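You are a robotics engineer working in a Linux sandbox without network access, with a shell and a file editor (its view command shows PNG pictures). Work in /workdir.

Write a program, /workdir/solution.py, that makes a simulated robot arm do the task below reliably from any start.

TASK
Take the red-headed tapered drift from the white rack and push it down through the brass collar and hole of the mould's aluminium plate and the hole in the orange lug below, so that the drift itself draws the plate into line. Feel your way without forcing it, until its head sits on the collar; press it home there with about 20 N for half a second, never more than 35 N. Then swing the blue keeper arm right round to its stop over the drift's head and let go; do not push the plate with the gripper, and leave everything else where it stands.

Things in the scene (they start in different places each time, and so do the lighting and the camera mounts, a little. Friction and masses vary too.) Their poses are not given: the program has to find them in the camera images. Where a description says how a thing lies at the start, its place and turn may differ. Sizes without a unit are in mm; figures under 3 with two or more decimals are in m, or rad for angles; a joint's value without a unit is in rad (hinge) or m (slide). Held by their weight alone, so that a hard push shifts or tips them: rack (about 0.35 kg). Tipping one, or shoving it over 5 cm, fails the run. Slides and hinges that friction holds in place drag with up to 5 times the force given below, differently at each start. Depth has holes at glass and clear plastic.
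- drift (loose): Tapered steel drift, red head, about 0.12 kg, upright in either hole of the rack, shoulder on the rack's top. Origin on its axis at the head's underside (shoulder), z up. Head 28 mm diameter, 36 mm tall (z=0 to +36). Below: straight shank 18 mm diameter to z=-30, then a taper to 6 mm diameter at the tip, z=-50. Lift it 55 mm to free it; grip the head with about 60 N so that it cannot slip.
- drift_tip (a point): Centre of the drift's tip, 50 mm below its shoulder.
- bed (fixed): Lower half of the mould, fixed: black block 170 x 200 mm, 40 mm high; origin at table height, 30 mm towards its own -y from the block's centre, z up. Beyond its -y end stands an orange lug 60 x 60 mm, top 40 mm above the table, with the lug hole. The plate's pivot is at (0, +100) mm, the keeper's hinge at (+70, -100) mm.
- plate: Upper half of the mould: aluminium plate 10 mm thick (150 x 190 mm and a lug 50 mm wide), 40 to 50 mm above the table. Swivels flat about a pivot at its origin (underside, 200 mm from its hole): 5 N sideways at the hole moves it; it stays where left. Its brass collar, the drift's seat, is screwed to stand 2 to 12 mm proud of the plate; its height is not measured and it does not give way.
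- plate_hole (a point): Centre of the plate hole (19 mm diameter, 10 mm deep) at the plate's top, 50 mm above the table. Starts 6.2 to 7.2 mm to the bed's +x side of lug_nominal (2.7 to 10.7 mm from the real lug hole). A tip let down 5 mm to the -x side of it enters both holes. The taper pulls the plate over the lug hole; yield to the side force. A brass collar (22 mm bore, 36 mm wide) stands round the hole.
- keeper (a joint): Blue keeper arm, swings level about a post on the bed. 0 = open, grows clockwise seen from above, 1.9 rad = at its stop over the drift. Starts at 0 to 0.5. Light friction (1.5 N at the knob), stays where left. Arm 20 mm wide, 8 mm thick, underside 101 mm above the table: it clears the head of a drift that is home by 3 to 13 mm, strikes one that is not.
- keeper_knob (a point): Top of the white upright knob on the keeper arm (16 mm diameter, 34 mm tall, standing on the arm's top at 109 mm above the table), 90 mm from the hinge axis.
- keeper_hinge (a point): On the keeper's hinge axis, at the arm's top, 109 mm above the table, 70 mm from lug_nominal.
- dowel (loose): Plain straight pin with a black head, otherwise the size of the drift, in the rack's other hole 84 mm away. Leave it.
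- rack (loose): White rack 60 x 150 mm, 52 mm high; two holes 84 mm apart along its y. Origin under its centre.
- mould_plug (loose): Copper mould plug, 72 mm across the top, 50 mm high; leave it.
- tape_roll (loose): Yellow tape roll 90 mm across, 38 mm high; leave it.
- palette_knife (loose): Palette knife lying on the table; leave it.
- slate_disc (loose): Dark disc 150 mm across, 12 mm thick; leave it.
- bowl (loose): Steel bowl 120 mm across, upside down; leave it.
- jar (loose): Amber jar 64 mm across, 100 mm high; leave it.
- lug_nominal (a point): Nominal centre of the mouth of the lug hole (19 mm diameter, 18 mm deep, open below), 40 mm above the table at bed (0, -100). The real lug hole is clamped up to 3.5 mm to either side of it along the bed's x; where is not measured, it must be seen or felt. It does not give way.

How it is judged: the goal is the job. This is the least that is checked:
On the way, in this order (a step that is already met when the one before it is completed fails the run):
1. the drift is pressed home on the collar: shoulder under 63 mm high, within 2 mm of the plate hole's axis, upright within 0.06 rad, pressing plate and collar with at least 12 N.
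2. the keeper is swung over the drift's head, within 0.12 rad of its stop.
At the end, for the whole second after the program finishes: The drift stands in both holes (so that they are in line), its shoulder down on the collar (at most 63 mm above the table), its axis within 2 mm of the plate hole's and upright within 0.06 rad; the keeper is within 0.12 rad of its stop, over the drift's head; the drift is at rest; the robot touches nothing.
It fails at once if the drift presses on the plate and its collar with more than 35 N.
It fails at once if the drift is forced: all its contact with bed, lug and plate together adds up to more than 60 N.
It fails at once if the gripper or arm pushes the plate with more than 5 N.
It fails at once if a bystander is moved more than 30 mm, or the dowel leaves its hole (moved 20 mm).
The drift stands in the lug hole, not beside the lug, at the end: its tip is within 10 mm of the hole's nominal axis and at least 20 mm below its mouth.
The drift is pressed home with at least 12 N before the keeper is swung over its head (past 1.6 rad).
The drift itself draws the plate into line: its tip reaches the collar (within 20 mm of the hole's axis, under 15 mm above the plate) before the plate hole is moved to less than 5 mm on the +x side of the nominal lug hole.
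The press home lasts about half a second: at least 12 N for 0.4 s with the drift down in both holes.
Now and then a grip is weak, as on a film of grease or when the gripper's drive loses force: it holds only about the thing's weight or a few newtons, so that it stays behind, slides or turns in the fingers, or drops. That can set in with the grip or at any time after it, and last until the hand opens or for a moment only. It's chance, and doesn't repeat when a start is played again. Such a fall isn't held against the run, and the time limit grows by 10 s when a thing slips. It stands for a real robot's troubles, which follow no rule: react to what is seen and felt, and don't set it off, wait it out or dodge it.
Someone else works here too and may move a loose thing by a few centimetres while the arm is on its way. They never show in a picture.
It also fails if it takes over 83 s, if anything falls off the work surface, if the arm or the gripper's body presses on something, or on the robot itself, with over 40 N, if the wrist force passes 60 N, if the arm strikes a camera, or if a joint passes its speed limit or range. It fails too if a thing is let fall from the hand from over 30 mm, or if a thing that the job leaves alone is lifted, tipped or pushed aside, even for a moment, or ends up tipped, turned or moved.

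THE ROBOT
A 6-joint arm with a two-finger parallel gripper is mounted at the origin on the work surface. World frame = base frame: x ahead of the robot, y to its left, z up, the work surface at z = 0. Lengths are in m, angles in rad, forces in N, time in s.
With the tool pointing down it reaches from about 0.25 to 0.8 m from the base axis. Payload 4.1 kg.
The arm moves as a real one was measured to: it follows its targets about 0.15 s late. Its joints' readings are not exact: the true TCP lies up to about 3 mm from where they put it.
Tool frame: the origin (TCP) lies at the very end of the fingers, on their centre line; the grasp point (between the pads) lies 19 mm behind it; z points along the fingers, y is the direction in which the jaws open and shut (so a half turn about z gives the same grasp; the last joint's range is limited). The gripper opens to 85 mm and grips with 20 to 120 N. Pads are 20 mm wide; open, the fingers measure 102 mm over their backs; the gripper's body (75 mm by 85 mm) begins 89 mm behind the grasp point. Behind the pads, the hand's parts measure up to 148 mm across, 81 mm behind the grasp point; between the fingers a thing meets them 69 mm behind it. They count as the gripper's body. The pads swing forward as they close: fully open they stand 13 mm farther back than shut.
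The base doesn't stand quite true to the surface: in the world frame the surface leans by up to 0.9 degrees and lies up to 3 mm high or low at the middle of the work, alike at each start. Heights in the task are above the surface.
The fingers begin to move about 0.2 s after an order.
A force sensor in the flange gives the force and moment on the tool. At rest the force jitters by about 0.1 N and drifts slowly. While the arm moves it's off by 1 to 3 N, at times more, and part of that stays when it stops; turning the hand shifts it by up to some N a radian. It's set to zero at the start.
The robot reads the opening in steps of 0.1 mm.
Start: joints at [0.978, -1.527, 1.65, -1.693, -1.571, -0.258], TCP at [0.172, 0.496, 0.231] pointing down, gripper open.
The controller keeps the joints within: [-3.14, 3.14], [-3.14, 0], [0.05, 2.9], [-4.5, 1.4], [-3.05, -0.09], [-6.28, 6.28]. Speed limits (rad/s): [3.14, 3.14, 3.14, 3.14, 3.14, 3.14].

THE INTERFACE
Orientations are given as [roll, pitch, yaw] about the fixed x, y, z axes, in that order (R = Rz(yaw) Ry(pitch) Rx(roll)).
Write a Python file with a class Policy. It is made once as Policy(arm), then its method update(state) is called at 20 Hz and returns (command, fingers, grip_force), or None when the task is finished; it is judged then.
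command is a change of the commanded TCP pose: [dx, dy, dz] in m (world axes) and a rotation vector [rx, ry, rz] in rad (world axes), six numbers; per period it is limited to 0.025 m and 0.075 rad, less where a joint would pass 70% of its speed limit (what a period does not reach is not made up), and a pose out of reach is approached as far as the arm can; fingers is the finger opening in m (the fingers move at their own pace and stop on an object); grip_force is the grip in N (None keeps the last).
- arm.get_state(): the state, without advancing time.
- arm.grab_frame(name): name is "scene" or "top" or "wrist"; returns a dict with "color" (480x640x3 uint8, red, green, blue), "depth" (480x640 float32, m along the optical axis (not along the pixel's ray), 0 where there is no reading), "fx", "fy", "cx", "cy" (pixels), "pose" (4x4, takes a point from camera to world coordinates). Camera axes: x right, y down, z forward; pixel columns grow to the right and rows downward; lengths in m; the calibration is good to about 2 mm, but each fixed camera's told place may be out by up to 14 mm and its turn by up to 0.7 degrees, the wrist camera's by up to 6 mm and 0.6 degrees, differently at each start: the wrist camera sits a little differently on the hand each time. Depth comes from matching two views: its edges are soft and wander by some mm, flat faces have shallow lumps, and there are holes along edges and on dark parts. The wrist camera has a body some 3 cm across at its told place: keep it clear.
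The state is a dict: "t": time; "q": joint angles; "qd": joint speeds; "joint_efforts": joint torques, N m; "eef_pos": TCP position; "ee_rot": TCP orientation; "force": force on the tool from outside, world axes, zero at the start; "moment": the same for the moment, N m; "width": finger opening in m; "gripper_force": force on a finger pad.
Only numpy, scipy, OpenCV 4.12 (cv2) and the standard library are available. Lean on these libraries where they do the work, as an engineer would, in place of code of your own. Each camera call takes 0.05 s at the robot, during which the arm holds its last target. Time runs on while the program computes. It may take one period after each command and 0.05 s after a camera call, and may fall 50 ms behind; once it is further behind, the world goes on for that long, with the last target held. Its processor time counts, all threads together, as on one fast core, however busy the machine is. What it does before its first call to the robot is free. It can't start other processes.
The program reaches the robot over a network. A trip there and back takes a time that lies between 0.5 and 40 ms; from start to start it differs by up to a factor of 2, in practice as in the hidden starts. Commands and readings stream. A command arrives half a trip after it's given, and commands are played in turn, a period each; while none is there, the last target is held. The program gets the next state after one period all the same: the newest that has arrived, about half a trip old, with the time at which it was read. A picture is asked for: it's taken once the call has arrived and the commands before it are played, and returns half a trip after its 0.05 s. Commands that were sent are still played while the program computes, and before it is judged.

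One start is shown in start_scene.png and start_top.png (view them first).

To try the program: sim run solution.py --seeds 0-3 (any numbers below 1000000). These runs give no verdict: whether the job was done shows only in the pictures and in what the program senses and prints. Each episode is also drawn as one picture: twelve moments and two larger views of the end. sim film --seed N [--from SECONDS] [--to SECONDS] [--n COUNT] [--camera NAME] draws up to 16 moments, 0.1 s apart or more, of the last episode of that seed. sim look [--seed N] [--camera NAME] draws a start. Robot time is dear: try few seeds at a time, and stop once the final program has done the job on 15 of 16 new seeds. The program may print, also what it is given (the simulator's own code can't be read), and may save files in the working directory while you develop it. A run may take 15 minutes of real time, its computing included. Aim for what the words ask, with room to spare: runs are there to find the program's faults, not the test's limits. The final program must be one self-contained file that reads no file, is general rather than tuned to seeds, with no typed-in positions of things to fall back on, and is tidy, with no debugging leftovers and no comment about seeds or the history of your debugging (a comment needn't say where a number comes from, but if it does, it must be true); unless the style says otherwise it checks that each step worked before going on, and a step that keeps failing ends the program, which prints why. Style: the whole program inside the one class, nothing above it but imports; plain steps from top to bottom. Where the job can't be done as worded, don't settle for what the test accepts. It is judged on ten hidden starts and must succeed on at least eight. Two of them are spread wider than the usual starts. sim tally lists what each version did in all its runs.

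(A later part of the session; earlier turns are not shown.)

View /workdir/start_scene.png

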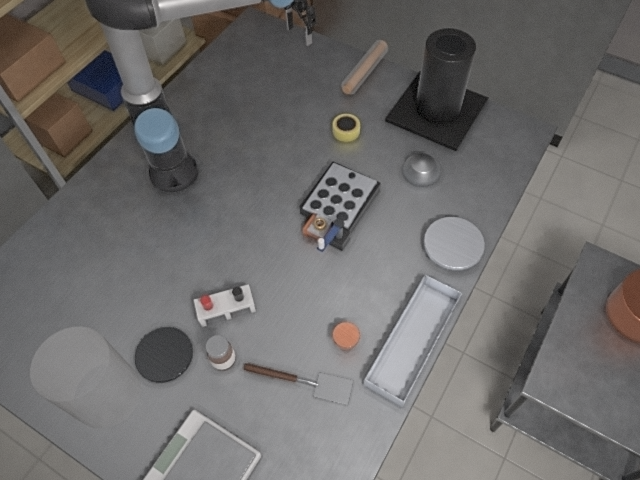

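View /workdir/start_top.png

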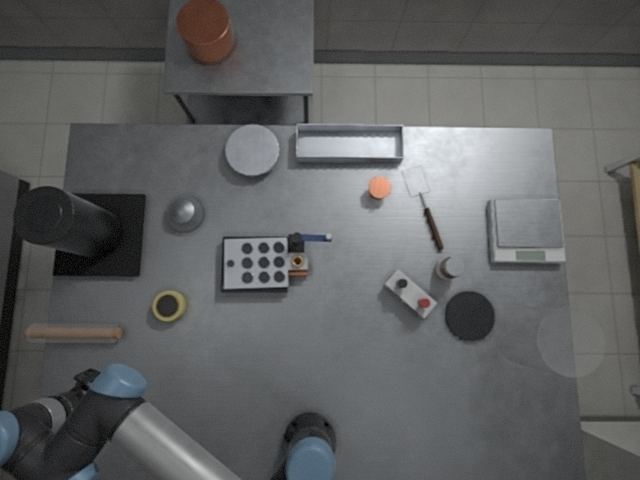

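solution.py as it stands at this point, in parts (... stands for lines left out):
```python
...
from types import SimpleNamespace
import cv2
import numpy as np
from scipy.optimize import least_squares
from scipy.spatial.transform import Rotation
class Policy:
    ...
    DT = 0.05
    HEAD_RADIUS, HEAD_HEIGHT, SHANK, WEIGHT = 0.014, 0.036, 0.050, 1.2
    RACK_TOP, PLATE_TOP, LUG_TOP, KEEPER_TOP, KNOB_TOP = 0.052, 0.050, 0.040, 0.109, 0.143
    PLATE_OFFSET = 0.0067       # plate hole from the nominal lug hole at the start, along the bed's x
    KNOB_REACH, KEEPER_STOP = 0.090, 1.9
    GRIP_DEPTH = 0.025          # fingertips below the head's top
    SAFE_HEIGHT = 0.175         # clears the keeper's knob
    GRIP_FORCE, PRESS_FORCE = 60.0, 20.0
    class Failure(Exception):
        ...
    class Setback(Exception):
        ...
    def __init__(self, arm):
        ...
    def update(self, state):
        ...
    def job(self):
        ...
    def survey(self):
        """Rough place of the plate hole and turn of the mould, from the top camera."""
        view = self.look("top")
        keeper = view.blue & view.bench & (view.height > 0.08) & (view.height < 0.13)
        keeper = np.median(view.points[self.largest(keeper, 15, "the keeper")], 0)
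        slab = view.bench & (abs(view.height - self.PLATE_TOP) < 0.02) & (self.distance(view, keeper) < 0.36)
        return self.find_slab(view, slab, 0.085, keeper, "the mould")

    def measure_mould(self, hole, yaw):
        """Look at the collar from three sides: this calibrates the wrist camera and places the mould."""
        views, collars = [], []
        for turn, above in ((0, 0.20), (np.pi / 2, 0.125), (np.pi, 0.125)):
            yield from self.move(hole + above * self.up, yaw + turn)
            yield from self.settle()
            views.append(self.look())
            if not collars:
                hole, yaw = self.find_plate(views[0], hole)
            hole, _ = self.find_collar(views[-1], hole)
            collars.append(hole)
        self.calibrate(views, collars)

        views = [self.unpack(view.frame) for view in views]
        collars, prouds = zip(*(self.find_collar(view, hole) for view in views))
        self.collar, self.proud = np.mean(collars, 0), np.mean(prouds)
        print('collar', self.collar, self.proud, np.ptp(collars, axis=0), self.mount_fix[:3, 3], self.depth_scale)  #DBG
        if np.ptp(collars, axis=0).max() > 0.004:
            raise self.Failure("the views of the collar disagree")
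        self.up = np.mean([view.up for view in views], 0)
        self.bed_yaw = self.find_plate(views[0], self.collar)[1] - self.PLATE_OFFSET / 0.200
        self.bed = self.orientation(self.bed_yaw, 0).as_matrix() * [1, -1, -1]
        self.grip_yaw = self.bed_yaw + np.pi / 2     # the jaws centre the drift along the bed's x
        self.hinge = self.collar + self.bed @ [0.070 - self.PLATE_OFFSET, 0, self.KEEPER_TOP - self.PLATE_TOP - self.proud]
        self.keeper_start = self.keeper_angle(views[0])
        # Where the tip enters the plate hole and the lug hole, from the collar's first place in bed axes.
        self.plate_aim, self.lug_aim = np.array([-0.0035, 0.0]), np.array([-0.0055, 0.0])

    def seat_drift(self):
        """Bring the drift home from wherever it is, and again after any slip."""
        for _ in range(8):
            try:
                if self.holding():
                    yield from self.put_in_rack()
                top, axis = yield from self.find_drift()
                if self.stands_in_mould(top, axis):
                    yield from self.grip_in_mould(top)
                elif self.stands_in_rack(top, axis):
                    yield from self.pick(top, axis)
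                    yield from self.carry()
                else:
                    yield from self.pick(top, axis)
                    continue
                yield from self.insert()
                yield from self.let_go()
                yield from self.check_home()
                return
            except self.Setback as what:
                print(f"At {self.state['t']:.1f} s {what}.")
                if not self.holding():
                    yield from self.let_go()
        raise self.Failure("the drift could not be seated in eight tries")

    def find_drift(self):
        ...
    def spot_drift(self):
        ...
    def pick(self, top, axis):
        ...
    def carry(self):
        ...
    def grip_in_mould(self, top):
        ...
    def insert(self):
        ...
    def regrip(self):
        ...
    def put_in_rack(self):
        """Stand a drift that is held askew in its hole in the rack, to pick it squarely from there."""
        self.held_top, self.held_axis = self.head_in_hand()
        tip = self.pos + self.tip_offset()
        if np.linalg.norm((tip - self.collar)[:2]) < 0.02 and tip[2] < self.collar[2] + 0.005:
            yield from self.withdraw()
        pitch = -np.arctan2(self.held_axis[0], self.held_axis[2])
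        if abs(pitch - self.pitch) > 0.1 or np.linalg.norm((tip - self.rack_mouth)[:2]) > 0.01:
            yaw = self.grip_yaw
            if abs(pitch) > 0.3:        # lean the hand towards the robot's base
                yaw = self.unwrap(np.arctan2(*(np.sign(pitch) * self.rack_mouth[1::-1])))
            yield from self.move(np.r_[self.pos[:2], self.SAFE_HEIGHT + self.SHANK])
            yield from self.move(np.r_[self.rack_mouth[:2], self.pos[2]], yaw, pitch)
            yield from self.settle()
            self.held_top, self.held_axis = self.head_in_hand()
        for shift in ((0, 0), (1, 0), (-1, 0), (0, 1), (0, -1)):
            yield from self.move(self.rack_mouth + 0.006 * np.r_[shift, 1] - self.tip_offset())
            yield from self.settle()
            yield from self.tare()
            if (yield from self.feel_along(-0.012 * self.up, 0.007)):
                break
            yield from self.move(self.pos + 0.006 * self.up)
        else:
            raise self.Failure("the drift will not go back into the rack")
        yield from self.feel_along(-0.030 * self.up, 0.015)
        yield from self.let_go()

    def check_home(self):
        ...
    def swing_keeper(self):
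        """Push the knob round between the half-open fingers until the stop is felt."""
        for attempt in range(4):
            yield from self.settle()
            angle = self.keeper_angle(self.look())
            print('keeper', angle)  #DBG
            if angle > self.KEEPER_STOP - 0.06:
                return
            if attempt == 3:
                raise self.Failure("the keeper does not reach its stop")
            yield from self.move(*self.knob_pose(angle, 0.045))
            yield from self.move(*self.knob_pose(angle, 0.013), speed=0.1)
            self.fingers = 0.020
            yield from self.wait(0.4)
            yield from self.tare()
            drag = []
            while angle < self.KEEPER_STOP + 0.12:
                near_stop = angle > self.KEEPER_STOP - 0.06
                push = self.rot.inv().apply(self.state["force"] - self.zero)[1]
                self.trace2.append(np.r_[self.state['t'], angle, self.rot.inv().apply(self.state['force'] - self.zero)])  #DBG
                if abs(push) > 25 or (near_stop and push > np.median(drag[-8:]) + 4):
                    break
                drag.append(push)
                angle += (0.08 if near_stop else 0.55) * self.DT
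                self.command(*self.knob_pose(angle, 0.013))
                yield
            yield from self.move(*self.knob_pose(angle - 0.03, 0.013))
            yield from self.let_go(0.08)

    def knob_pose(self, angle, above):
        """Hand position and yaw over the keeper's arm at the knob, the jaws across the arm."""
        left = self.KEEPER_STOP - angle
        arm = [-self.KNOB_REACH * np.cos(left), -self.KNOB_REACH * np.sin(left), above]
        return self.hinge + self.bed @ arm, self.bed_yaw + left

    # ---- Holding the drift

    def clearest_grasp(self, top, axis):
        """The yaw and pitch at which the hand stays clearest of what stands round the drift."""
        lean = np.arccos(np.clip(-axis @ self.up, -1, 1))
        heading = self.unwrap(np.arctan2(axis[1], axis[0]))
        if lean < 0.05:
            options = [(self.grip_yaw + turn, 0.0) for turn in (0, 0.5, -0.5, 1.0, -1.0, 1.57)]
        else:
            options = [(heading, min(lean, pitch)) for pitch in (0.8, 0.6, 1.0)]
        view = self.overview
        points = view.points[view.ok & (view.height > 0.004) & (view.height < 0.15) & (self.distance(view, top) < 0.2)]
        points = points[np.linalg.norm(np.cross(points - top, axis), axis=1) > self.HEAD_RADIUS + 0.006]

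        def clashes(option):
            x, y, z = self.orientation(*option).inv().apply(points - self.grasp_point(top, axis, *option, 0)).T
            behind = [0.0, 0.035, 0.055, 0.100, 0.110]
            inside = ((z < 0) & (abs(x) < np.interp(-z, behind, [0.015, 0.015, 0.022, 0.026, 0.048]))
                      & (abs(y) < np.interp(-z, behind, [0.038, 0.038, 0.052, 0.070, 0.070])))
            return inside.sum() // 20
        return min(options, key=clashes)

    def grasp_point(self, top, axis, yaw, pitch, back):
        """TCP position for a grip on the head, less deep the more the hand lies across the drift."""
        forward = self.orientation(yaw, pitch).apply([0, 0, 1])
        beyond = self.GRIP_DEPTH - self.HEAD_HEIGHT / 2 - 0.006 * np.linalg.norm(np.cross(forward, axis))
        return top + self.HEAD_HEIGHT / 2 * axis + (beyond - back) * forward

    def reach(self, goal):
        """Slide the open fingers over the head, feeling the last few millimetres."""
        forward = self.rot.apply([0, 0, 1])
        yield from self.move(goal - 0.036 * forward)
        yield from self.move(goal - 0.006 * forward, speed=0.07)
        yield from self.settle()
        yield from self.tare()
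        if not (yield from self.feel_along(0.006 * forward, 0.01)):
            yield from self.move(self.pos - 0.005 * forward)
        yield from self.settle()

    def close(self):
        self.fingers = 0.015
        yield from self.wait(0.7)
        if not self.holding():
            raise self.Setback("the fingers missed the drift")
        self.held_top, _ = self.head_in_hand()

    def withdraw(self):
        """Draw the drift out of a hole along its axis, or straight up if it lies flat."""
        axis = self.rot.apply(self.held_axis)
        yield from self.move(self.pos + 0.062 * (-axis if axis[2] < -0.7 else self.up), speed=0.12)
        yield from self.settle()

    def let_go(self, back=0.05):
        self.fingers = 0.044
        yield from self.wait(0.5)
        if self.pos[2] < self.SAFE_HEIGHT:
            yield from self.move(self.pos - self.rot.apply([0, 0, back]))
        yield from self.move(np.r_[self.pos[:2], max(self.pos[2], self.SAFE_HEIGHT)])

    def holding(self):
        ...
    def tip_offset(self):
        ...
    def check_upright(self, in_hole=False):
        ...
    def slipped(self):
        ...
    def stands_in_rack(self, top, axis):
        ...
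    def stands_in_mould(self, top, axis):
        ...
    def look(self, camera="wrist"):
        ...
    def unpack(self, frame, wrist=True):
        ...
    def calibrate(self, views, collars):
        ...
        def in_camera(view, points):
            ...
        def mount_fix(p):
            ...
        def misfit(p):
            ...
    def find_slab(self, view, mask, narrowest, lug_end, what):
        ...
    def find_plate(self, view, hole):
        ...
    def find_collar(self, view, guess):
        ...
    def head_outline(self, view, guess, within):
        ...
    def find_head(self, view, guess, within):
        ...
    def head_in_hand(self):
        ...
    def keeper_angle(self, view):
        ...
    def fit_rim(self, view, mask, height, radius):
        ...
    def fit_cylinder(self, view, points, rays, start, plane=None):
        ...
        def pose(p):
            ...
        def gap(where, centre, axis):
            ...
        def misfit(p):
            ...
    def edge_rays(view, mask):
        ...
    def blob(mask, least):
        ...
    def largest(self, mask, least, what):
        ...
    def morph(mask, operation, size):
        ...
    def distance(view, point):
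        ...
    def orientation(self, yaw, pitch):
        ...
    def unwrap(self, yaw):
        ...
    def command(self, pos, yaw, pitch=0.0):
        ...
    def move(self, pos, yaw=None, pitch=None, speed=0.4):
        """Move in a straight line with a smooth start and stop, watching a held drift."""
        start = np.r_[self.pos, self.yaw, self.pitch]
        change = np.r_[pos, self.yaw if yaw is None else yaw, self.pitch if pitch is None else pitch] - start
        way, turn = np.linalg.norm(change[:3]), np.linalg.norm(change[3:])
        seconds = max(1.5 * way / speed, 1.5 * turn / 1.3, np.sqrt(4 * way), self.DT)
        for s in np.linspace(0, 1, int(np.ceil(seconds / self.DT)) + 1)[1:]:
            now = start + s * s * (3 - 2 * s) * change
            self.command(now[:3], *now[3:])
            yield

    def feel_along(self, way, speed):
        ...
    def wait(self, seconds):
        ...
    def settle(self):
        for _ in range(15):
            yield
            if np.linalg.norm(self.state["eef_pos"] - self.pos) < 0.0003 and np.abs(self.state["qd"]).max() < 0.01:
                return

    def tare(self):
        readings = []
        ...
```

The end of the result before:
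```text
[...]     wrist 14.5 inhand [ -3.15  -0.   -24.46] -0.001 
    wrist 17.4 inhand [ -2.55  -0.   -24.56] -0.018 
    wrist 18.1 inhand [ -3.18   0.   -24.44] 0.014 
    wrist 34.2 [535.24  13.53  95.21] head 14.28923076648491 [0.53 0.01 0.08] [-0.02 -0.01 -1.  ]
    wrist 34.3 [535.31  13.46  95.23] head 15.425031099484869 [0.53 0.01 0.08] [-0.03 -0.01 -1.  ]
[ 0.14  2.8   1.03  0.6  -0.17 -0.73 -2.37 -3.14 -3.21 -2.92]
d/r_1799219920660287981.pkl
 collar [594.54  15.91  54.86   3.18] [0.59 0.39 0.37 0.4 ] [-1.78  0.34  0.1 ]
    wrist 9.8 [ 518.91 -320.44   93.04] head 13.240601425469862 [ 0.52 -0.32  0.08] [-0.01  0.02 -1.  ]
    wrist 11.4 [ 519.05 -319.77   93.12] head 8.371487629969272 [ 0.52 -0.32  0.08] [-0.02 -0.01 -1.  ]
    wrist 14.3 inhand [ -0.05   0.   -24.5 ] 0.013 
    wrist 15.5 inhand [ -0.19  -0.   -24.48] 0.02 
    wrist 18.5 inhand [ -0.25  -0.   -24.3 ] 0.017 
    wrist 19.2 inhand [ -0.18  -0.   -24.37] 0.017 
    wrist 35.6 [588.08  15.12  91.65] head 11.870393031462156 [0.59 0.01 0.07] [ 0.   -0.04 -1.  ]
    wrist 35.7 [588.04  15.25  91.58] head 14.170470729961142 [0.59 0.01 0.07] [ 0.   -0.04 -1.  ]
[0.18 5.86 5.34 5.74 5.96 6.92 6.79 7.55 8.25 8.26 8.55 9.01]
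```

```bash
cd /workdir; cat > inj.txt <<'E'

Logged = Policy
class Policy(Logged):
    t_inj=None
    def update(self, st):
        r=super().update(st)
        if r is None: return r
        if self.t_inj is None and self.holding() and hasattr(self,'held_top') and self.rack_mouth is not None:
            tip=(st['eef_pos']+self.tip_offset()-self.collar)@self.bed
            frac=np.linalg.norm(tip[:2])/np.linalg.norm((self.rack_mouth-self.collar)[:2])
            if COND: self.t_inj=st['t']; print('INJECT',st['t'],tip)
        if self.t_inj is not None and st['t']<self.t_inj+0.45: r=(r[0],0.04,r[2])
        return r
E
mk(){ (cat solution.py wrap.txt; sed "s/COND/$2/" inj.txt) > $1; }
mk inj_a.py "frac<0.85"; mk inj_b.py "frac<0.05 and tip[2]<0.001"
sim run inj_a.py --seeds 10-11; sim run inj_b.py --seeds 12-13
```

```text
seed 10: stopped at 23.58 s: the force at the wrist passed 60 N (23.58 s, 0.26 s of it while the program computed)
  peaks (forces smoothed over 0.04 s; joint_speed as a share of its limit): {'wrist_N': 66.63, 'joint_speed': 0.67}
  printed:
    the mould 0.16985918581485748 0.2606322467327118 [0.566  0.0929]
    the plate 0.15321147441864014 0.2508815824985504 [0.5656 0.0911]
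    collar [0.5697 0.0852 0.0528] 0.007003973 [0.0009 0.001  0.0007] [ 0.0033 -0.0023 -0.0007] 1.0011509045251985
    the plate 0.15338781476020813 0.2511580288410187 [0.5688 0.0866]
    knob r 0.08877423842824662
      head 10.966744492715303 [ 0.48   -0.2211  0.0691] [ 0.0036  0.0114 -0.9999]
      head 8.448072803127689 [ 0.48   -0.221   0.0691] [-0.0009 -0.0001 -1.    ]
    pick [ 0.4802 -0.2208  0.087 ] [-0.0042 -0.0136 -0.9999] 1.603910636770132 0.0
    INJECT 15.6917 [-0.0832 -0.2553  0.1071]
    At 17.4 s the drift left the fingers.
      head 26.312193755270187 [ 0.6416 -0.0455  0.0114] [0.8698 0.4933 0.0055]
      head 21.94887892439356 [ 0.6417 -0.0457  0.0115] [0.8649 0.5016 0.02  ]
seed 11: stopped at 40.64 s: the arm or the gripper's body pressed on something with over 40 N (40.64 s, 0.15 s of it while the program computed)
  peaks (forces smoothed over 0.04 s; joint_speed as a share of its limit): {'wrist_N': 9.14, 'joint_speed': 0.45}
  printed:
    the mould 0.25269392132759094 0.1694311648607254 [0.5511 0.0246]
    the plate 0.25388094782829285 0.15320926904678345 [0.5635 0.0181]
    collar [0.5681 0.019  0.0565] 0.008673455 [0.0002 0.0005 0.0004] [-0.0007 -0.0032 -0.0009] 1.0002034065436003
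    the plate 0.25397586822509766 0.15324269235134125 [0.5686 0.0216]
    knob r 0.08791484721741837
      head 11.666263555123125 [ 0.4133 -0.3024  0.0711] [-0.0002 -0.0308 -0.9995]
      head 9.142037361276252 [ 0.4136 -0.3016  0.071 ] [ 0.0052  0.0012 -1.    ]
    pick [ 0.4138 -0.3013  0.0889] [-0.0049 -0.0132 -0.9999] 1.342123503673186 0.0
    INJECT 15.8333 [-0.0637 -0.2898  0.1031]
    At 17.6 s the drift left the fingers.
      head 10.637689747151292 [ 0.5314 -0.1057  0.0128] [-0.4144  0.9096 -0.0305]
      head 9.647756576609567 [ 0.5315 -0.1057  0.013 ] [-0.4079  0.913  -0.0112]
      head 7.809536822952663 [ 0.5336 -0.1071  0.0143] [-0.4241  0.9056 -0.006 ]
    pick [ 0.526  -0.0908  0.0142] [ 0.4241 -0.9056  0.006 ] -1.1506331171846196 0.6
      inhand 27.5 [-14.3712   0.     -11.1491] 0.823 0.023056000000000004 61
      inhand 28.8 [-14.1073  -0.     -10.8997] 0.823 0.023056000000000004 61
      inhand 34.6 [-14.3487  -0.     -11.1455] 0.824 0.023056000000000004 61
seed 10 drawn, picture: /workdir/pics/film_17_10.png
seed 11 drawn, picture: /workdir/pics/film_17_11.png
2 run
seed 12: ran (78.93 s, 0.5 s of it while the program computed)
  peaks (forces smoothed over 0.04 s; joint_speed as a share of its limit): {'wrist_N': 18.28, 'joint_speed': 0.62}
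  printed:
    the mould 0.25925958156585693 0.1708695888519287 [0.539  0.1513]
    the plate 0.252137154340744 0.15330123901367188 [0.552  0.1385]
    collar [0.5494 0.1367 0.0585] 0.0059363865 [0.0005 0.0004 0.0001] [0.0001 0.0036 0.0011] 1.0023088610462383
    the plate 0.2527010142803192 0.1538197547197342 [0.5484 0.1378]
    knob r 0.08848879735585168
      head 8.357780780012366 [ 0.3959 -0.2833  0.0767] [-0.022   0.0013 -0.9998]
      head 11.031502785953862 [ 0.3961 -0.2828  0.0767] [-0.0295 -0.0044 -0.9996]
    pick [ 0.3967 -0.2824  0.0946] [-0.005  -0.013  -0.9999] 1.4376240608892639 0.0
    INJECT 19.35 [-0.0036 -0.0003  0.0007]
      inhand 19.8 [-3.0153  0.     -1.177 ] 0.059 0.039955000000000004 0
    At 19.8 s the drift turned in the fingers.
      inhand 19.8 [-15.8357   0.       2.528 ] 0.390 0.039955000000000004 0
    At 23.5 s the drift was not where expected.
      head 9.375177660468541 [0.5636 0.1315 0.0986] [-0.3373  0.0872 -0.9374]
      head 10.377201775657324 [0.5638 0.1316 0.0983] [-0.3202  0.1211 -0.9396]
      head 17.83034153890694 [0.5647 0.1313 0.0979] [-0.3671  0.088  -0.926 ]
    pick [0.5713 0.1297 0.1146] [-0.3671  0.088  -0.926 ] 2.7799528261038304 0.3531735885508216
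      head 10.656109501524854 [ 0.3959 -0.2826  0.0768] [-0.0193 -0.0125 -0.9997]
      head 12.13726326549411 [ 0.396  -0.2822  0.0768] [-0.015  -0.0178 -0.9997]
    pick [ 0.3965 -0.2819  0.0946] [-0.0052 -0.013  -0.9999] 0.9376240608892639 0.0
    pressed 66.8417 [ -8.4193   0.0076 -49.2583] [-2.0128  0.2878 19.4249]
      head 15.034957918276564 [0.5396 0.1373 0.0775] [-0.0121 -0.0305 -0.9995]
    home [-9.1358 -0.7158 36.8025]
    knob r 0.0885874772920886
    keeper 0.04441286207653161
    knob r 0.0878141518055702
    keeper 1.8922806430693264
    Done: the drift is home and the keeper is over it.
    d/r_1799220293665019103.pkl
seed 13: ran (73.31 s, 0.72 s of it while the program computed)
  peaks (forces smoothed over 0.04 s; joint_speed as a share of its limit): {'wrist_N': 18.14, 'joint_speed': 0.41}
  printed:
    the mould 0.25457239151000977 0.1670839637517929 [0.5054 0.1246]
    the plate 0.2518874704837799 0.1541895717382431 [0.4909 0.1023]
    collar [0.4874 0.1056 0.0608] 0.008713572 [0.0005 0.0005 0.0005] [-0.0022  0.0007  0.0002] 1.0025027557508817
    the plate 0.25259384512901306 0.15465737879276276 [0.4882 0.1072]
    knob r 0.08872662770821359
      head 9.824707040069402 [ 0.4223 -0.2362  0.0754] [ 0.0029  0.0037 -1.    ]
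      head 9.42744610940854 [ 0.4223 -0.2361  0.0753] [-0.0027 -0.0013 -1.    ]
    pick [ 0.4226 -0.236   0.0933] [-0.0046 -0.0134 -0.9999] 1.4786021205823132 0.0
    INJECT 19.0167 [-0.0036 -0.0002  0.0007]
      inhand 19.5 [-2.1369  0.      5.5071] 0.058 0.039955000000000004 0
    At 19.9 s the drift left the fingers.
      head 9.24093894266384 [0.4956 0.1033 0.0952] [-0.2364  0.0644 -0.9695]
      head 10.336735729953913 [0.4957 0.1035 0.0954] [-0.236   0.0646 -0.9696]
      head 10.885136327276076 [0.4964 0.1035 0.0953] [-0.2375  0.0496 -0.9701]
    pick [0.5007 0.1026 0.1128] [-0.2375  0.0496 -0.9701] 2.874424647054842 0.24941702417659384
      head 11.19363943251381 [ 0.4223 -0.2366  0.0755] [-0.003   0.0146 -0.9999]
      head 8.910718259621618 [ 0.4222 -0.2364  0.0755] [-0.0066  0.0075 -1.    ]
    pick [ 0.4225 -0.2363  0.0934] [-0.0049 -0.0134 -0.9999] 0.9786021205823132 0.0
    pressed 61.3167 [ -5.6195   0.0378 -48.9481] [-2.3066  0.9706 18.9934]
      head 15.204203198655716 [0.48   0.1059 0.0799] [-0.0125 -0.0119 -0.9999]
    home [-7.0798 -0.4008 37.0454]
    knob r 0.08920582804586648
    keeper 0.12735353591558796
    knob r 0.0876875486981706
    keeper 1.8990482613878448
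    Done: the drift is home and the keeper is over it.
    d/r_1799220276658776817.pkl
seed 12 drawn, picture: /workdir/pics/film_19_12.png
seed 13 drawn, picture: /workdir/pics/film_19_13.png
2 run
```

```bash
cd /workdir; sim film --seed 10 --from 18 --to 23.6 --n 12; sim film --seed 11 --from 24 --to 40.6 --n 16
```

View /workdir/pics/film_17_10.png

View /workdir/pics/film_17_11.png

```text
picture: /workdir/pics/part_0_10.png
picture: /workdir/pics/part_1_11.png
```

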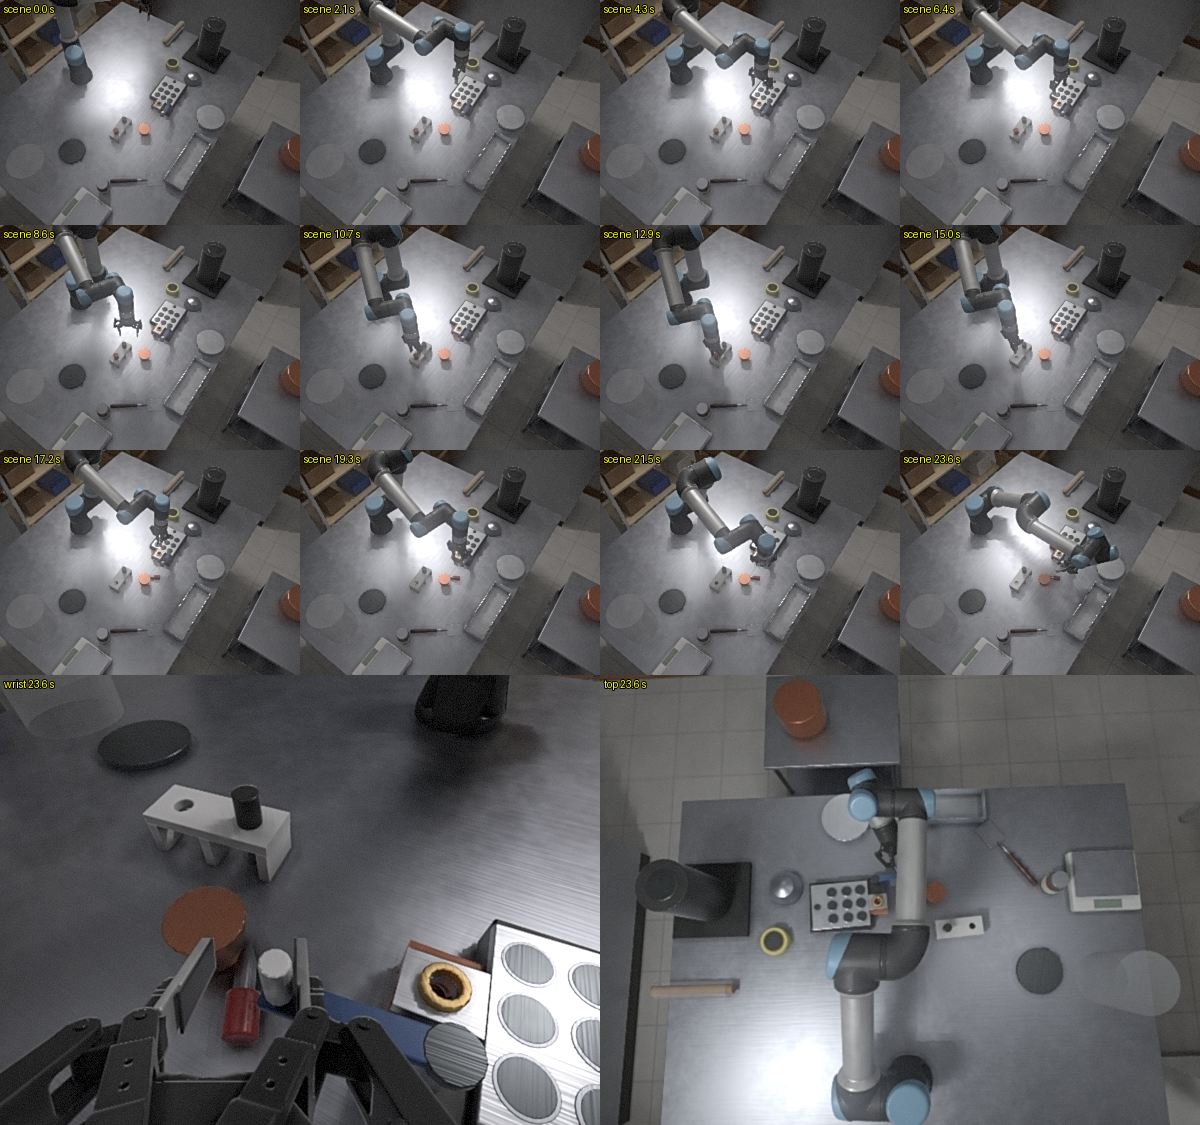

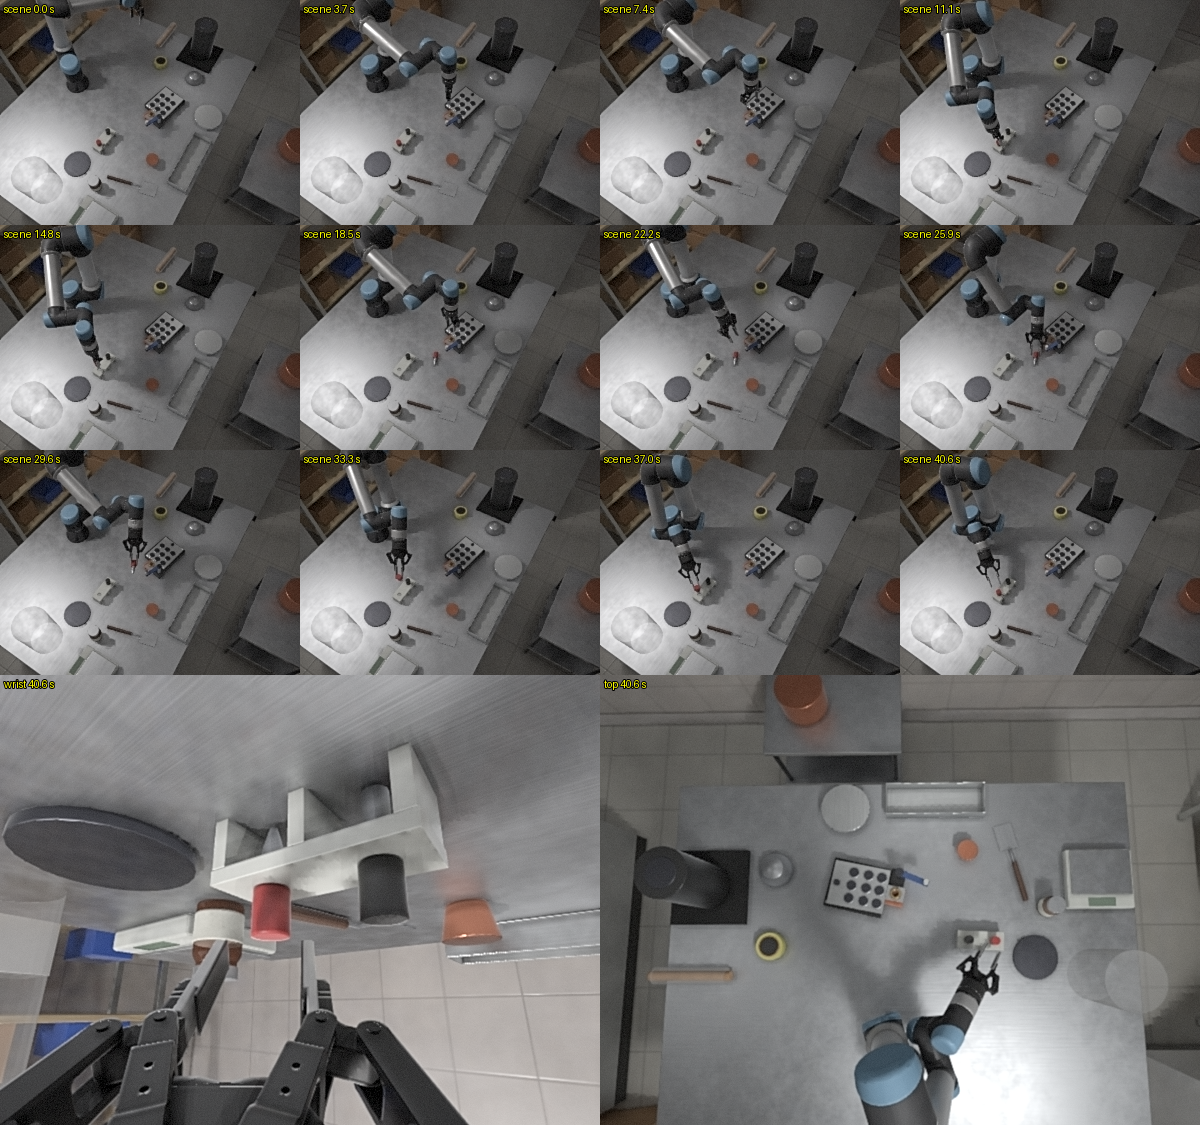

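```bash
cd /workdir; python3 - <<'E'
s=open('solution.py').read()
def rep(a,b):
    global s
    assert s.count(a)==1,a
    s=s.replace(a,b)
a=s.index('    def clearest_grasp');b=s.index('    def grasp_point')
s=s[:a]+'''    def clearest_grasp(self, top, axis):
        """The yaw and pitch at which the hand stays clear of what stands round the drift."""
        lean = np.arccos(np.clip(-axis @ self.up, -1, 1))
        heading = np.arctan2(axis[1], axis[0])
        ahead, behind = self.unwrap(heading), self.unwrap(heading + np.pi)
        if lean < 0.05:
            options = [(self.grip_yaw + turn, 0.0) for turn in (0, 0.5, -0.5, 1.0, -1.0, 1.57)]
        elif lean < 0.8:
            options = [(ahead, lean), (behind, -lean), (ahead, lean / 2), (ahead, 0.0)]
        else:       # lying: gripped at a slant, so that the hand can stand it up without lying flat itself
            options = [(ahead, 0.8), (behind, -0.6), (ahead, 0.6), (behind, -0.35), (ahead, 1.0), (behind, -0.2)]
            options.sort(key=lambda option: abs(option[0] - self.grip_yaw) > 2.2)
        clutter = self.clutter(self.overview)
        clutter = clutter[np.linalg.norm(np.cross(clutter - top, axis), axis=1) > self.HEAD_RADIUS + 0.008]
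        clashes = [self.clashes(clutter, self.grasp_point(top, axis, *option, 0), *option) for option in options]
        print('  clashes', clashes)  #DBG
        if min(clashes) > 4:
            raise self.Failure("the drift is where the hand cannot get at it")
        return options[np.argmin(clashes)]

    def clashes(self, clutter, pos, yaw, pitch):
        """A score, 0 if clear, for the points that the hand would meet on its way to a pose."""
        rot = self.orientation(yaw, pitch)
        if not 0.3 < np.linalg.norm((pos - rot.apply([0, 0, 0.31]))[:2]) < 0.82 and pitch:
            return np.inf       # the wrist would be out of reach, or fold against the arm
        met, depths = np.zeros(len(clutter), bool), [0.0, 0.035, 0.055, 0.100, 0.108]
        standoff = pos - rot.apply([0, 0, 0.04])
        for place in [pos] + [standoff + lift * self.up for lift in (0, 0.03, 0.06, 0.09)]:
            local = rot.inv().apply(clutter - place)
            x, y, z = local.T
            met |= ((z < 0) & (abs(x) < np.interp(-z, depths, [0.014, 0.014, 0.021, 0.025, 0.047]))
                    & (abs(y) < np.interp(-z, depths, [0.035, 0.035, 0.050, 0.068, 0.068])))
            met |= np.linalg.norm(local - self.camera_in_hand, axis=1) < 0.035
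        return met.sum() // 5

    def clutter(self, view):
        """Points on what stands on the table, without the smear round the fingers' edges."""
        fingers = self.morph(view.height > 0.16, cv2.MORPH_DILATE, 15)
        return view.points[::2, ::2][(view.bench & (view.height > 0.006) & ~fingers)[::2, ::2]]

'''+s[b:]
rep('''        fingers = self.morph(view.height > 0.16,''','''        fingers = self.morph(view.ok & (view.height > 0.16),''')
rep('''        keeper = view.blue & view.bench''','''        self.table_clutter = view.points[view.bench & (view.height > 0.02) & (view.height < 0.16)]
        keeper = view.blue & view.bench''')
rep('''        self.calibrate(views, collars)
''','''        self.calibrate(views, collars)
        self.camera_in_hand = self.rot.inv().apply(views[-1].pose[:3, 3] - self.pos)
''')
rep('''        clutter = self.clutter(self.overview)
''','''        clutter = self.clutter(self.overview)
        if lean > 0.8:
            clutter = np.vstack([clutter, self.table_clutter[np.linalg.norm(self.table_clutter - top, axis=1) > 0.08]])
''')
rep('''            yaw = self.grip_yaw
            if abs(pitch) > 0.3:        # lean the hand towards the robot's base
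                yaw = self.unwrap(np.arctan2(*(np.sign(pitch) * self.rack_mouth[1::-1])))
''','''            clutter = self.table_clutter[np.linalg.norm(self.table_clutter - self.rack_mouth, axis=1) > 0.07]
            yaws = sorted(self.grip_yaw + np.arange(-3, 3.1, 0.5), key=lambda yaw: abs(yaw - self.yaw))
            yaw = min(yaws, key=lambda yaw: self.clashes(clutter, self.rack_mouth + 0.02 * self.up, yaw, pitch))
            if abs(pitch) < 0.2:
                yaw = self.grip_yaw
''')
rep("def let_go(self, back=0.05):","def let_go(self, back=0.035):")
rep("""            yield from self.move(self.pos - self.rot.apply([0, 0, back]))
""","""            yield from self.move(self.pos - self.rot.apply([0, 0, back])) if self.pitch else ()
""")
rep("""        if self.pos[2] < self.SAFE_HEIGHT:
            yield from self.move(self.pos - self.rot.apply([0, 0, back])) if self.pitch else ()
        yield from self.move(np.r_[self.pos[:2], max(self.pos[2], self.SAFE_HEIGHT)])
""","""        if self.pitch:
            yield from self.move(self.pos - self.rot.apply([0, 0, 0.03]))
        yield from self.move(self.pos + max(self.SAFE_HEIGHT - self.pos[2], 0) * self.up)
""")
rep("def let_go(self, back=0.035):","def let_go(self):")
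rep("""            yield from self.let_go(0.08)
""","""            yield from self.let_go()
            yield from self.move(*self.knob_pose(angle, 0.08))
""")
rep('start and stop, watching a held drift."""','start and stop."""')
rep('''np.abs(self.state["qd"]).max() < 0.01:
                return
''','''np.abs(self.state["qd"]).max() < 0.01:
                return
        if np.linalg.norm(self.state["eef_pos"] - self.pos) > 0.008:
            raise self.Failure("the arm did not reach its target")
''')
open('solution.py','w').write(s)
E
cat solution.py wrap.txt > dev.py; sim run dev.py --seeds 14-25 > o1.txt; grep -vE "the mould|the plate|knob r|  head|drawn" o1.txt
```

```text
seed 14: ran (44.24 s, 0.23 s of it while the program computed)
  peaks (forces smoothed over 0.04 s; joint_speed as a share of its limit): {'wrist_N': 17.91, 'joint_speed': 0.41}
  printed:
    collar [0.6088 0.0952 0.0576] 0.0077222674 [0.0006 0.0003 0.0007] [-0.0019 -0.0017 -0.0005] 1.0005300180782357
      clashes [np.int64(0), np.int64(0), np.int64(0), np.int64(0), np.int64(0), np.int64(1)]
    pick [ 0.4417 -0.3476  0.0925] [-0.0049 -0.0129 -0.9999] 1.577564620767926 0.0
      inhand 18.2 [  0.0917  -0.     -17.3767] 0.024 0.023056000000000004 65
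      inhand 18.8 [  0.2039   0.     -17.4117] 0.023 0.023056000000000004 65
      inhand 19.6 [  0.1815   0.     -17.2895] 0.022 0.023056000000000004 65
      inhand 20.1 [  0.2245   0.     -17.4875] 0.020 0.023056000000000004 65
      inhand 20.7 [  0.064    0.     -17.2736] 0.023 0.023056000000000004 65
      inhand 21.3 [  0.2391  -0.     -17.356 ] 0.017 0.023056000000000004 65
      inhand 21.8 [  0.1621   0.     -17.278 ] 0.023 0.023056000000000004 65
      inhand 22.4 [  0.1588  -0.     -17.3742] 0.023 0.023056000000000004 65
      inhand 23.0 [  0.1139  -0.     -17.3992] 0.023 0.023056000000000004 66
      inhand 23.5 [  0.2087  -0.     -17.5341] 0.020 0.023056000000000004 66
      inhand 24.1 [  0.3473   0.     -17.4035] 0.008 0.023056000000000004 65
      inhand 24.6 [  0.2632  -0.     -17.4299] 0.008 0.023056000000000004 65
      inhand 25.2 [  0.232    0.     -17.3078] 0.009 0.023056000000000004 65
      inhand 25.8 [  0.153    0.     -17.4358] 0.026 0.023056000000000004 66
      inhand 26.3 [  0.0613   0.     -17.3185] 0.017 0.023056000000000004 66
      inhand 26.9 [  0.2233   0.     -17.3477] 0.008 0.023056000000000004 66
      inhand 27.5 [  0.2606   0.     -17.3898] 0.011 0.023056000000000004 66
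      inhand 28.0 [  0.2442  -0.     -17.3436] 0.013 0.023056000000000004 66
      inhand 28.6 [  0.2853   0.     -17.2936] 0.007 0.023056000000000004 66
      inhand 29.1 [  0.2454  -0.     -17.2413] 0.005 0.023056000000000004 66
      inhand 29.7 [  0.1941   0.     -17.3642] -0.001 0.023056000000000004 66
      inhand 30.3 [  0.4069   0.     -17.5407] -0.007 0.023056000000000004 66
      inhand 30.8 [  0.2624   0.     -17.5607] -0.009 0.023056000000000004 66
      inhand 31.4 [  0.5018   0.     -17.4399] -0.005 0.023056000000000004 67
      inhand 32.0 [  0.2935  -0.     -17.627 ] -0.010 0.023056000000000004 67
    pressed 32.4833 [ -7.8009   0.024  -48.7323] [-2.4267  0.1433 19.1201]
    home [-9.5749 -0.2594 37.1414]
    keeper 0.11076747176396196
    keeper 1.898306321376196
    Done: the drift is home and the keeper is over it.
    d/r_1799220523337321306.pkl
seed 15: ran (42.41 s, 0.2 s of it while the program computed)
  peaks (forces smoothed over 0.04 s; joint_speed as a share of its limit): {'wrist_N': 18.27, 'joint_speed': 0.4}
  printed:
    collar [0.5313 0.0834 0.0575] 0.0049872436 [0.0004 0.0003 0.0002] [0.005  0.0034 0.001 ] 0.9946938579800269
      clashes [np.int64(0), np.int64(0), np.int64(0), np.int64(0), np.int64(0), np.int64(0)]
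    pick [ 0.4662 -0.3023  0.0943] [-0.0046 -0.0132 -0.9999] 1.5641931115582606 0.0
    pressed 31.2167 [ -3.7063  -0.0172 -49.4662] [-2.3939  1.3619 19.0389]
    home [-4.6026 -0.149  36.7413]
    keeper 0.4694500899660454
    keeper 1.9005035420715883
    Done: the drift is home and the keeper is over it.
    d/r_1799220526921743378.pkl
seed 16: ran (43.91 s, 0.19 s of it while the program computed)
  peaks (forces smoothed over 0.04 s; joint_speed as a share of its limit): {'wrist_N': 17.72, 'joint_speed': 0.4}
  printed:
    collar [ 0.6278 -0.0189  0.0624] 0.008953388 [0.0004 0.0004 0.0005] [ 0.0017 -0.0013 -0.0004] 1.003594909095642
      clashes [np.int64(0), np.int64(0), np.int64(0), np.int64(0), np.int64(0), np.int64(0)]
    pick [ 0.4416 -0.2627  0.0938] [-0.0046 -0.0131 -0.9999] 1.370021447672311 0.0
    pressed 32.1167 [ -4.7621   0.2262 -49.1118] [-1.8607 -0.0473 19.3214]
    home [-5.9848 -0.9431 37.2587]
    keeper 0.11089508469907683
    keeper 1.8901181437632055
    Done: the drift is home and the keeper is over it.
    d/r_1799220512492593287.pkl
seed 17: ran (43.85 s, 0.22 s of it while the program computed)
  peaks (forces smoothed over 0.04 s; joint_speed as a share of its limit): {'wrist_N': 18.33, 'joint_speed': 0.4}
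  printed:
    collar [ 0.5199 -0.0616  0.0566] 0.0014981987 [0.0004 0.0005 0.0002] [0.0016 0.0055 0.0016] 0.9962952671075117
      clashes [np.int64(0), np.int64(0), np.int64(0), np.int64(0), np.int64(0), np.int64(0)]
    pick [ 0.5049 -0.3149  0.0953] [-0.0045 -0.0133 -0.9999] 1.5307927542548685 0.0
    pressed 31.9917 [ -8.1086  -0.4173 -50.2507] [-2.2888  0.6864 19.3524]
    home [-9.3497 -0.6484 36.3476]
    keeper 0.08664016017649478
    keeper 1.8902164023888413
    Done: the drift is home and the keeper is over it.
    d/r_1799220521002094036.pkl
seed 18: ran (42.97 s, 0.27 s of it while the program computed)
  peaks (forces smoothed over 0.04 s; joint_speed as a share of its limit): {'wrist_N': 18.41, 'joint_speed': 0.41}
  printed:
    collar [0.4711 0.0055 0.0609] 0.006954994 [0.0001 0.0001 0.0009] [-0.0009 -0.0018 -0.0005] 1.0015711556132314
      clashes [np.int64(0), np.int64(0), np.int64(0), np.int64(1), np.int64(0), np.int64(1)]
    pick [ 0.5021 -0.2622  0.0946] [-0.004  -0.0132 -0.9999] 1.3706202594434154 0.0
    pressed 30.9833 [ -4.5054   0.0861 -48.8655] [-2.089   0.9752 19.3397]
    home [-4.9562  0.1054 37.0352]
    keeper 0.058924284645745395
    keeper 1.8952298063852528
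    Done: the drift is home and the keeper is over it.
    d/r_1799220630768511890.pkl
seed 19: ran (51.33 s, 0.42 s of it while the program computed)
  peaks (forces smoothed over 0.04 s; joint_speed as a share of its limit): {'wrist_N': 18.31, 'joint_speed': 0.42}
  printed:
    collar [ 0.5424 -0.0245  0.0576] 0.007429216 [0.0004 0.0003 0.0002] [ 0.0031 -0.0003 -0.0001] 1.005862333155649
    At 9.8 s the drift was not where expected.
      clashes [np.int64(0), np.int64(0), np.int64(0), np.int64(0), np.int64(0), np.int64(0)]
    pick [ 0.5484 -0.3054  0.0912] [-0.0037 -0.0135 -0.9999] 1.3476290565947067 0.0
    At 16.1 s the drift left the fingers.
      clashes [np.int64(0), np.int64(0), np.int64(0), np.int64(0), np.int64(0), np.int64(0)]
    pick [ 0.5484 -0.3056  0.0912] [-0.0038 -0.0135 -0.9999] 1.3476290565947067 0.0
    pressed 39.3667 [ -3.1977  -0.4192 -49.1658] [-2.0652 -0.9584 19.5396]
    home [-4.2727 -0.4879 36.7782]
    keeper 0.014962276778756278
    keeper 1.8929334763424532
    Done: the drift is home and the keeper is over it.
    d/r_1799220703215780611.pkl
seed 20: ran (43.5 s, 0.17 s of it while the program computed)
  peaks (forces smoothed over 0.04 s; joint_speed as a share of its limit): {'wrist_N': 18.09, 'joint_speed': 0.4}
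  printed:
    collar [0.5398 0.0858 0.0558] 0.0041313544 [0.0001 0.0006 0.0001] [-0.0007  0.002   0.0006] 0.9929115744625807
      clashes [np.int64(0), np.int64(0), np.int64(0), np.int64(0), np.int64(0), np.int64(0)]
    pick [ 0.4045 -0.178   0.092 ] [-0.0046 -0.0138 -0.9999] 1.6133057406249025 0.0
    pressed 31.8333 [ -8.0486   0.5792 -49.4954] [-2.0082  0.9837 19.0096]
    home [-9.3613 -0.5096 36.7837]
    keeper 0.22789442122555914
    keeper 1.8992314513812651
    Done: the drift is home and the keeper is over it.
    d/r_1799220647395291204.pkl
seed 21: ran (43.63 s, 0.21 s of it while the program computed)
  peaks (forces smoothed over 0.04 s; joint_speed as a share of its limit): {'wrist_N': 18.54, 'joint_speed': 0.41}
  printed:
    collar [0.6123 0.1127 0.0602] 0.009808396 [0.0006 0.0004 0.0005] [0.0004 0.0028 0.0008] 1.0037348995798043
      clashes [np.int64(0), np.int64(0), np.int64(0), np.int64(1), np.int64(0), np.int64(1)]
    pick [ 0.4898 -0.2619  0.0921] [-0.004  -0.0134 -0.9999] 1.376607178731968 0.0
    pressed 32.0583 [ -6.312    0.4874 -48.7978] [-2.0981  0.1785 19.0716]
    home [-8.3252 -0.7495 37.2648]
    keeper 0.21138221644657973
    keeper 1.899601217350772
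    Done: the drift is home and the keeper is over it.
    d/r_1799220648734745645.pkl
seed 22: ran (42.83 s, 0.24 s of it while the program computed)
  peaks (forces smoothed over 0.04 s; joint_speed as a share of its limit): {'wrist_N': 18.2, 'joint_speed': 0.4}
  printed:
    collar [0.598  0.0346 0.053 ] 0.0047192373 [0.0003 0.0002 0.0004] [-0.0007 -0.0013 -0.0004] 1.0007066031228244
      clashes [np.int64(0), np.int64(0), np.int64(0), np.int64(0), np.int64(0), np.int64(0)]
    pick [ 0.5554 -0.2275  0.0887] [-0.0036 -0.0137 -0.9999] 1.6861808468784807 0.0
    pressed 31.3083 [ -2.7213  -0.1803 -49.5109] [-2.1073  1.2999 18.856 ]
    home [-5.1203 -1.2954 36.5664]
    keeper 0.18423367564328874
    keeper 1.8940976204980466
    Done: the drift is home and the keeper is over it.
    d/r_1799220751456180916.pkl
seed 23: ran (43.88 s, 0.17 s of it while the program computed)
  peaks (forces smoothed over 0.04 s; joint_speed as a share of its limit): {'wrist_N': 17.95, 'joint_speed': 0.4}
  printed:
    collar [0.5603 0.093  0.0567] 0.002841999 [0.0001 0.0005 0.0002] [-0.0001  0.0013  0.0004] 0.9957808430499437
      clashes [np.int64(0), np.int64(0), np.int64(0), np.int64(0), np.int64(0), np.int64(0)]
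    pick [ 0.4595 -0.2497  0.0951] [-0.0045 -0.0132 -0.9999] 1.3949311917703127 0.0
    pressed 32.2167 [ -5.8668  -0.3415 -49.738 ] [-2.148  -1.2829 19.3699]
    home [-7.2615 -0.8958 36.375 ]
    keeper 0.17773966263764795
    keeper 1.8954225430354017
    Done: the drift is home and the keeper is over it.
    d/r_1799220779853873099.pkl
seed 24: ran (44.36 s, 0.23 s of it while the program computed)
  peaks (forces smoothed over 0.04 s; joint_speed as a share of its limit): {'wrist_N': 18.39, 'joint_speed': 0.41}
  printed:
    collar [0.5751 0.1286 0.0534] 0.0061833872 [0.0003 0.     0.0002] [0.0038 0.006  0.0018] 0.9948149839635327
      clashes [np.int64(0), np.int64(0), np.int64(0), np.int64(0), np.int64(0), np.int64(0)]
    pick [ 0.5569 -0.3312  0.0896] [-0.0039 -0.0136 -0.9999] 1.6939934629628235 0.0
    pressed 32.8083 [ -9.4453  -0.3711 -49.495 ] [-2.0247 -0.0963 19.2385]
    home [-11.5835  -0.9479  36.8652]
    keeper 0.30098622252962204
    keeper 1.8998652565285987
    Done: the drift is home and the keeper is over it.
    d/r_1799220780505494609.pkl
seed 25: ran (48.03 s, 0.18 s of it while the program computed)
  peaks (forces smoothed over 0.04 s; joint_speed as a share of its limit): {'wrist_N': 18.29, 'joint_speed': 0.4}
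  printed:
    collar [0.5784 0.0364 0.0607] 0.009869754 [0.0006 0.0004 0.0003] [ 0.0034 -0.0023 -0.0007] 1.0003754510046174
      clashes [np.int64(0), np.int64(0), np.int64(0), np.int64(0), np.int64(0), np.int64(0)]
    pick [ 0.4364 -0.272   0.0917] [-0.0048 -0.0131 -0.9999] 1.607799089149432 0.0
      inhand 17.7 [  0.1295  -0.     -24.8135] -0.008 0.026462000000000003 22
      inhand 18.4 [  0.2229   0.     -24.8681] -0.002 0.026462000000000003 22
      inhand 19.2 [  0.2117   0.     -24.7309] -0.003 0.026462000000000003 22
      inhand 19.8 [  0.0956   0.     -24.7067] -0.001 0.026462000000000003 22
      inhand 20.3 [  0.1521   0.     -24.907 ] -0.000 0.026462000000000003 22
      inhand 20.9 [  0.2551   0.     -24.7769] -0.012 0.026462000000000003 22
      inhand 21.5 [  0.197    0.     -24.8505] -0.010 0.026462000000000003 22
      inhand 22.0 [  0.1816   0.     -24.8517] -0.005 0.026462000000000003 22
      inhand 22.6 [ -0.1327  -0.     -24.5768] 0.011 0.026462000000000003 22
      inhand 23.2 [ -0.0401  -0.     -24.7368] 0.012 0.026462000000000003 22
      inhand 23.7 [ -0.0833   0.     -24.6968] 0.015 0.026462000000000003 22
      inhand 24.3 [  0.427   -0.     -24.7924] -0.017 0.026462000000000003 22
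      inhand 24.9 [ -0.0032  -0.     -24.6583] 0.013 0.026462000000000003 22
      inhand 25.4 [ -0.1106   0.     -24.6661] 0.021 0.026462000000000003 22
      inhand 26.0 [  0.0002  -0.     -26.2033] 0.015 0.026462000000000003 22
      inhand 26.6 [ -0.0168  -0.     -29.2584] 0.017 0.026593000000000002 22
    At 26.6 s the drift slid in the fingers: gripping again.
      inhand 27.1 [  0.1951  -0.     -30.6175] -0.003 0.03406 0
      inhand 28.4 [ -0.1483  -0.     -24.7155] 0.015 0.027903000000000004 2
      inhand 28.4 [  0.084   -0.     -24.7035] -0.001 0.027903000000000004 2
      inhand 29.0 [ -0.2383   0.     -27.102 ] 0.006 0.027772 3
    At 29.0 s the drift slid in the fingers: gripping again.
      inhand 29.6 [ -0.4322  -0.     -27.6629] 0.024 0.03406 0
    pressed 37.1167 [ -7.7905  -0.8417 -48.6321] [-2.1638  1.4906 19.7628]
    home [-8.4958 -0.0193 37.3946]
    keeper 0.45997976347896374
    keeper 1.8853484683901547
    Done: the drift is home and the keeper is over it.
    d/r_1799220881016607796.pkl
12 run
```

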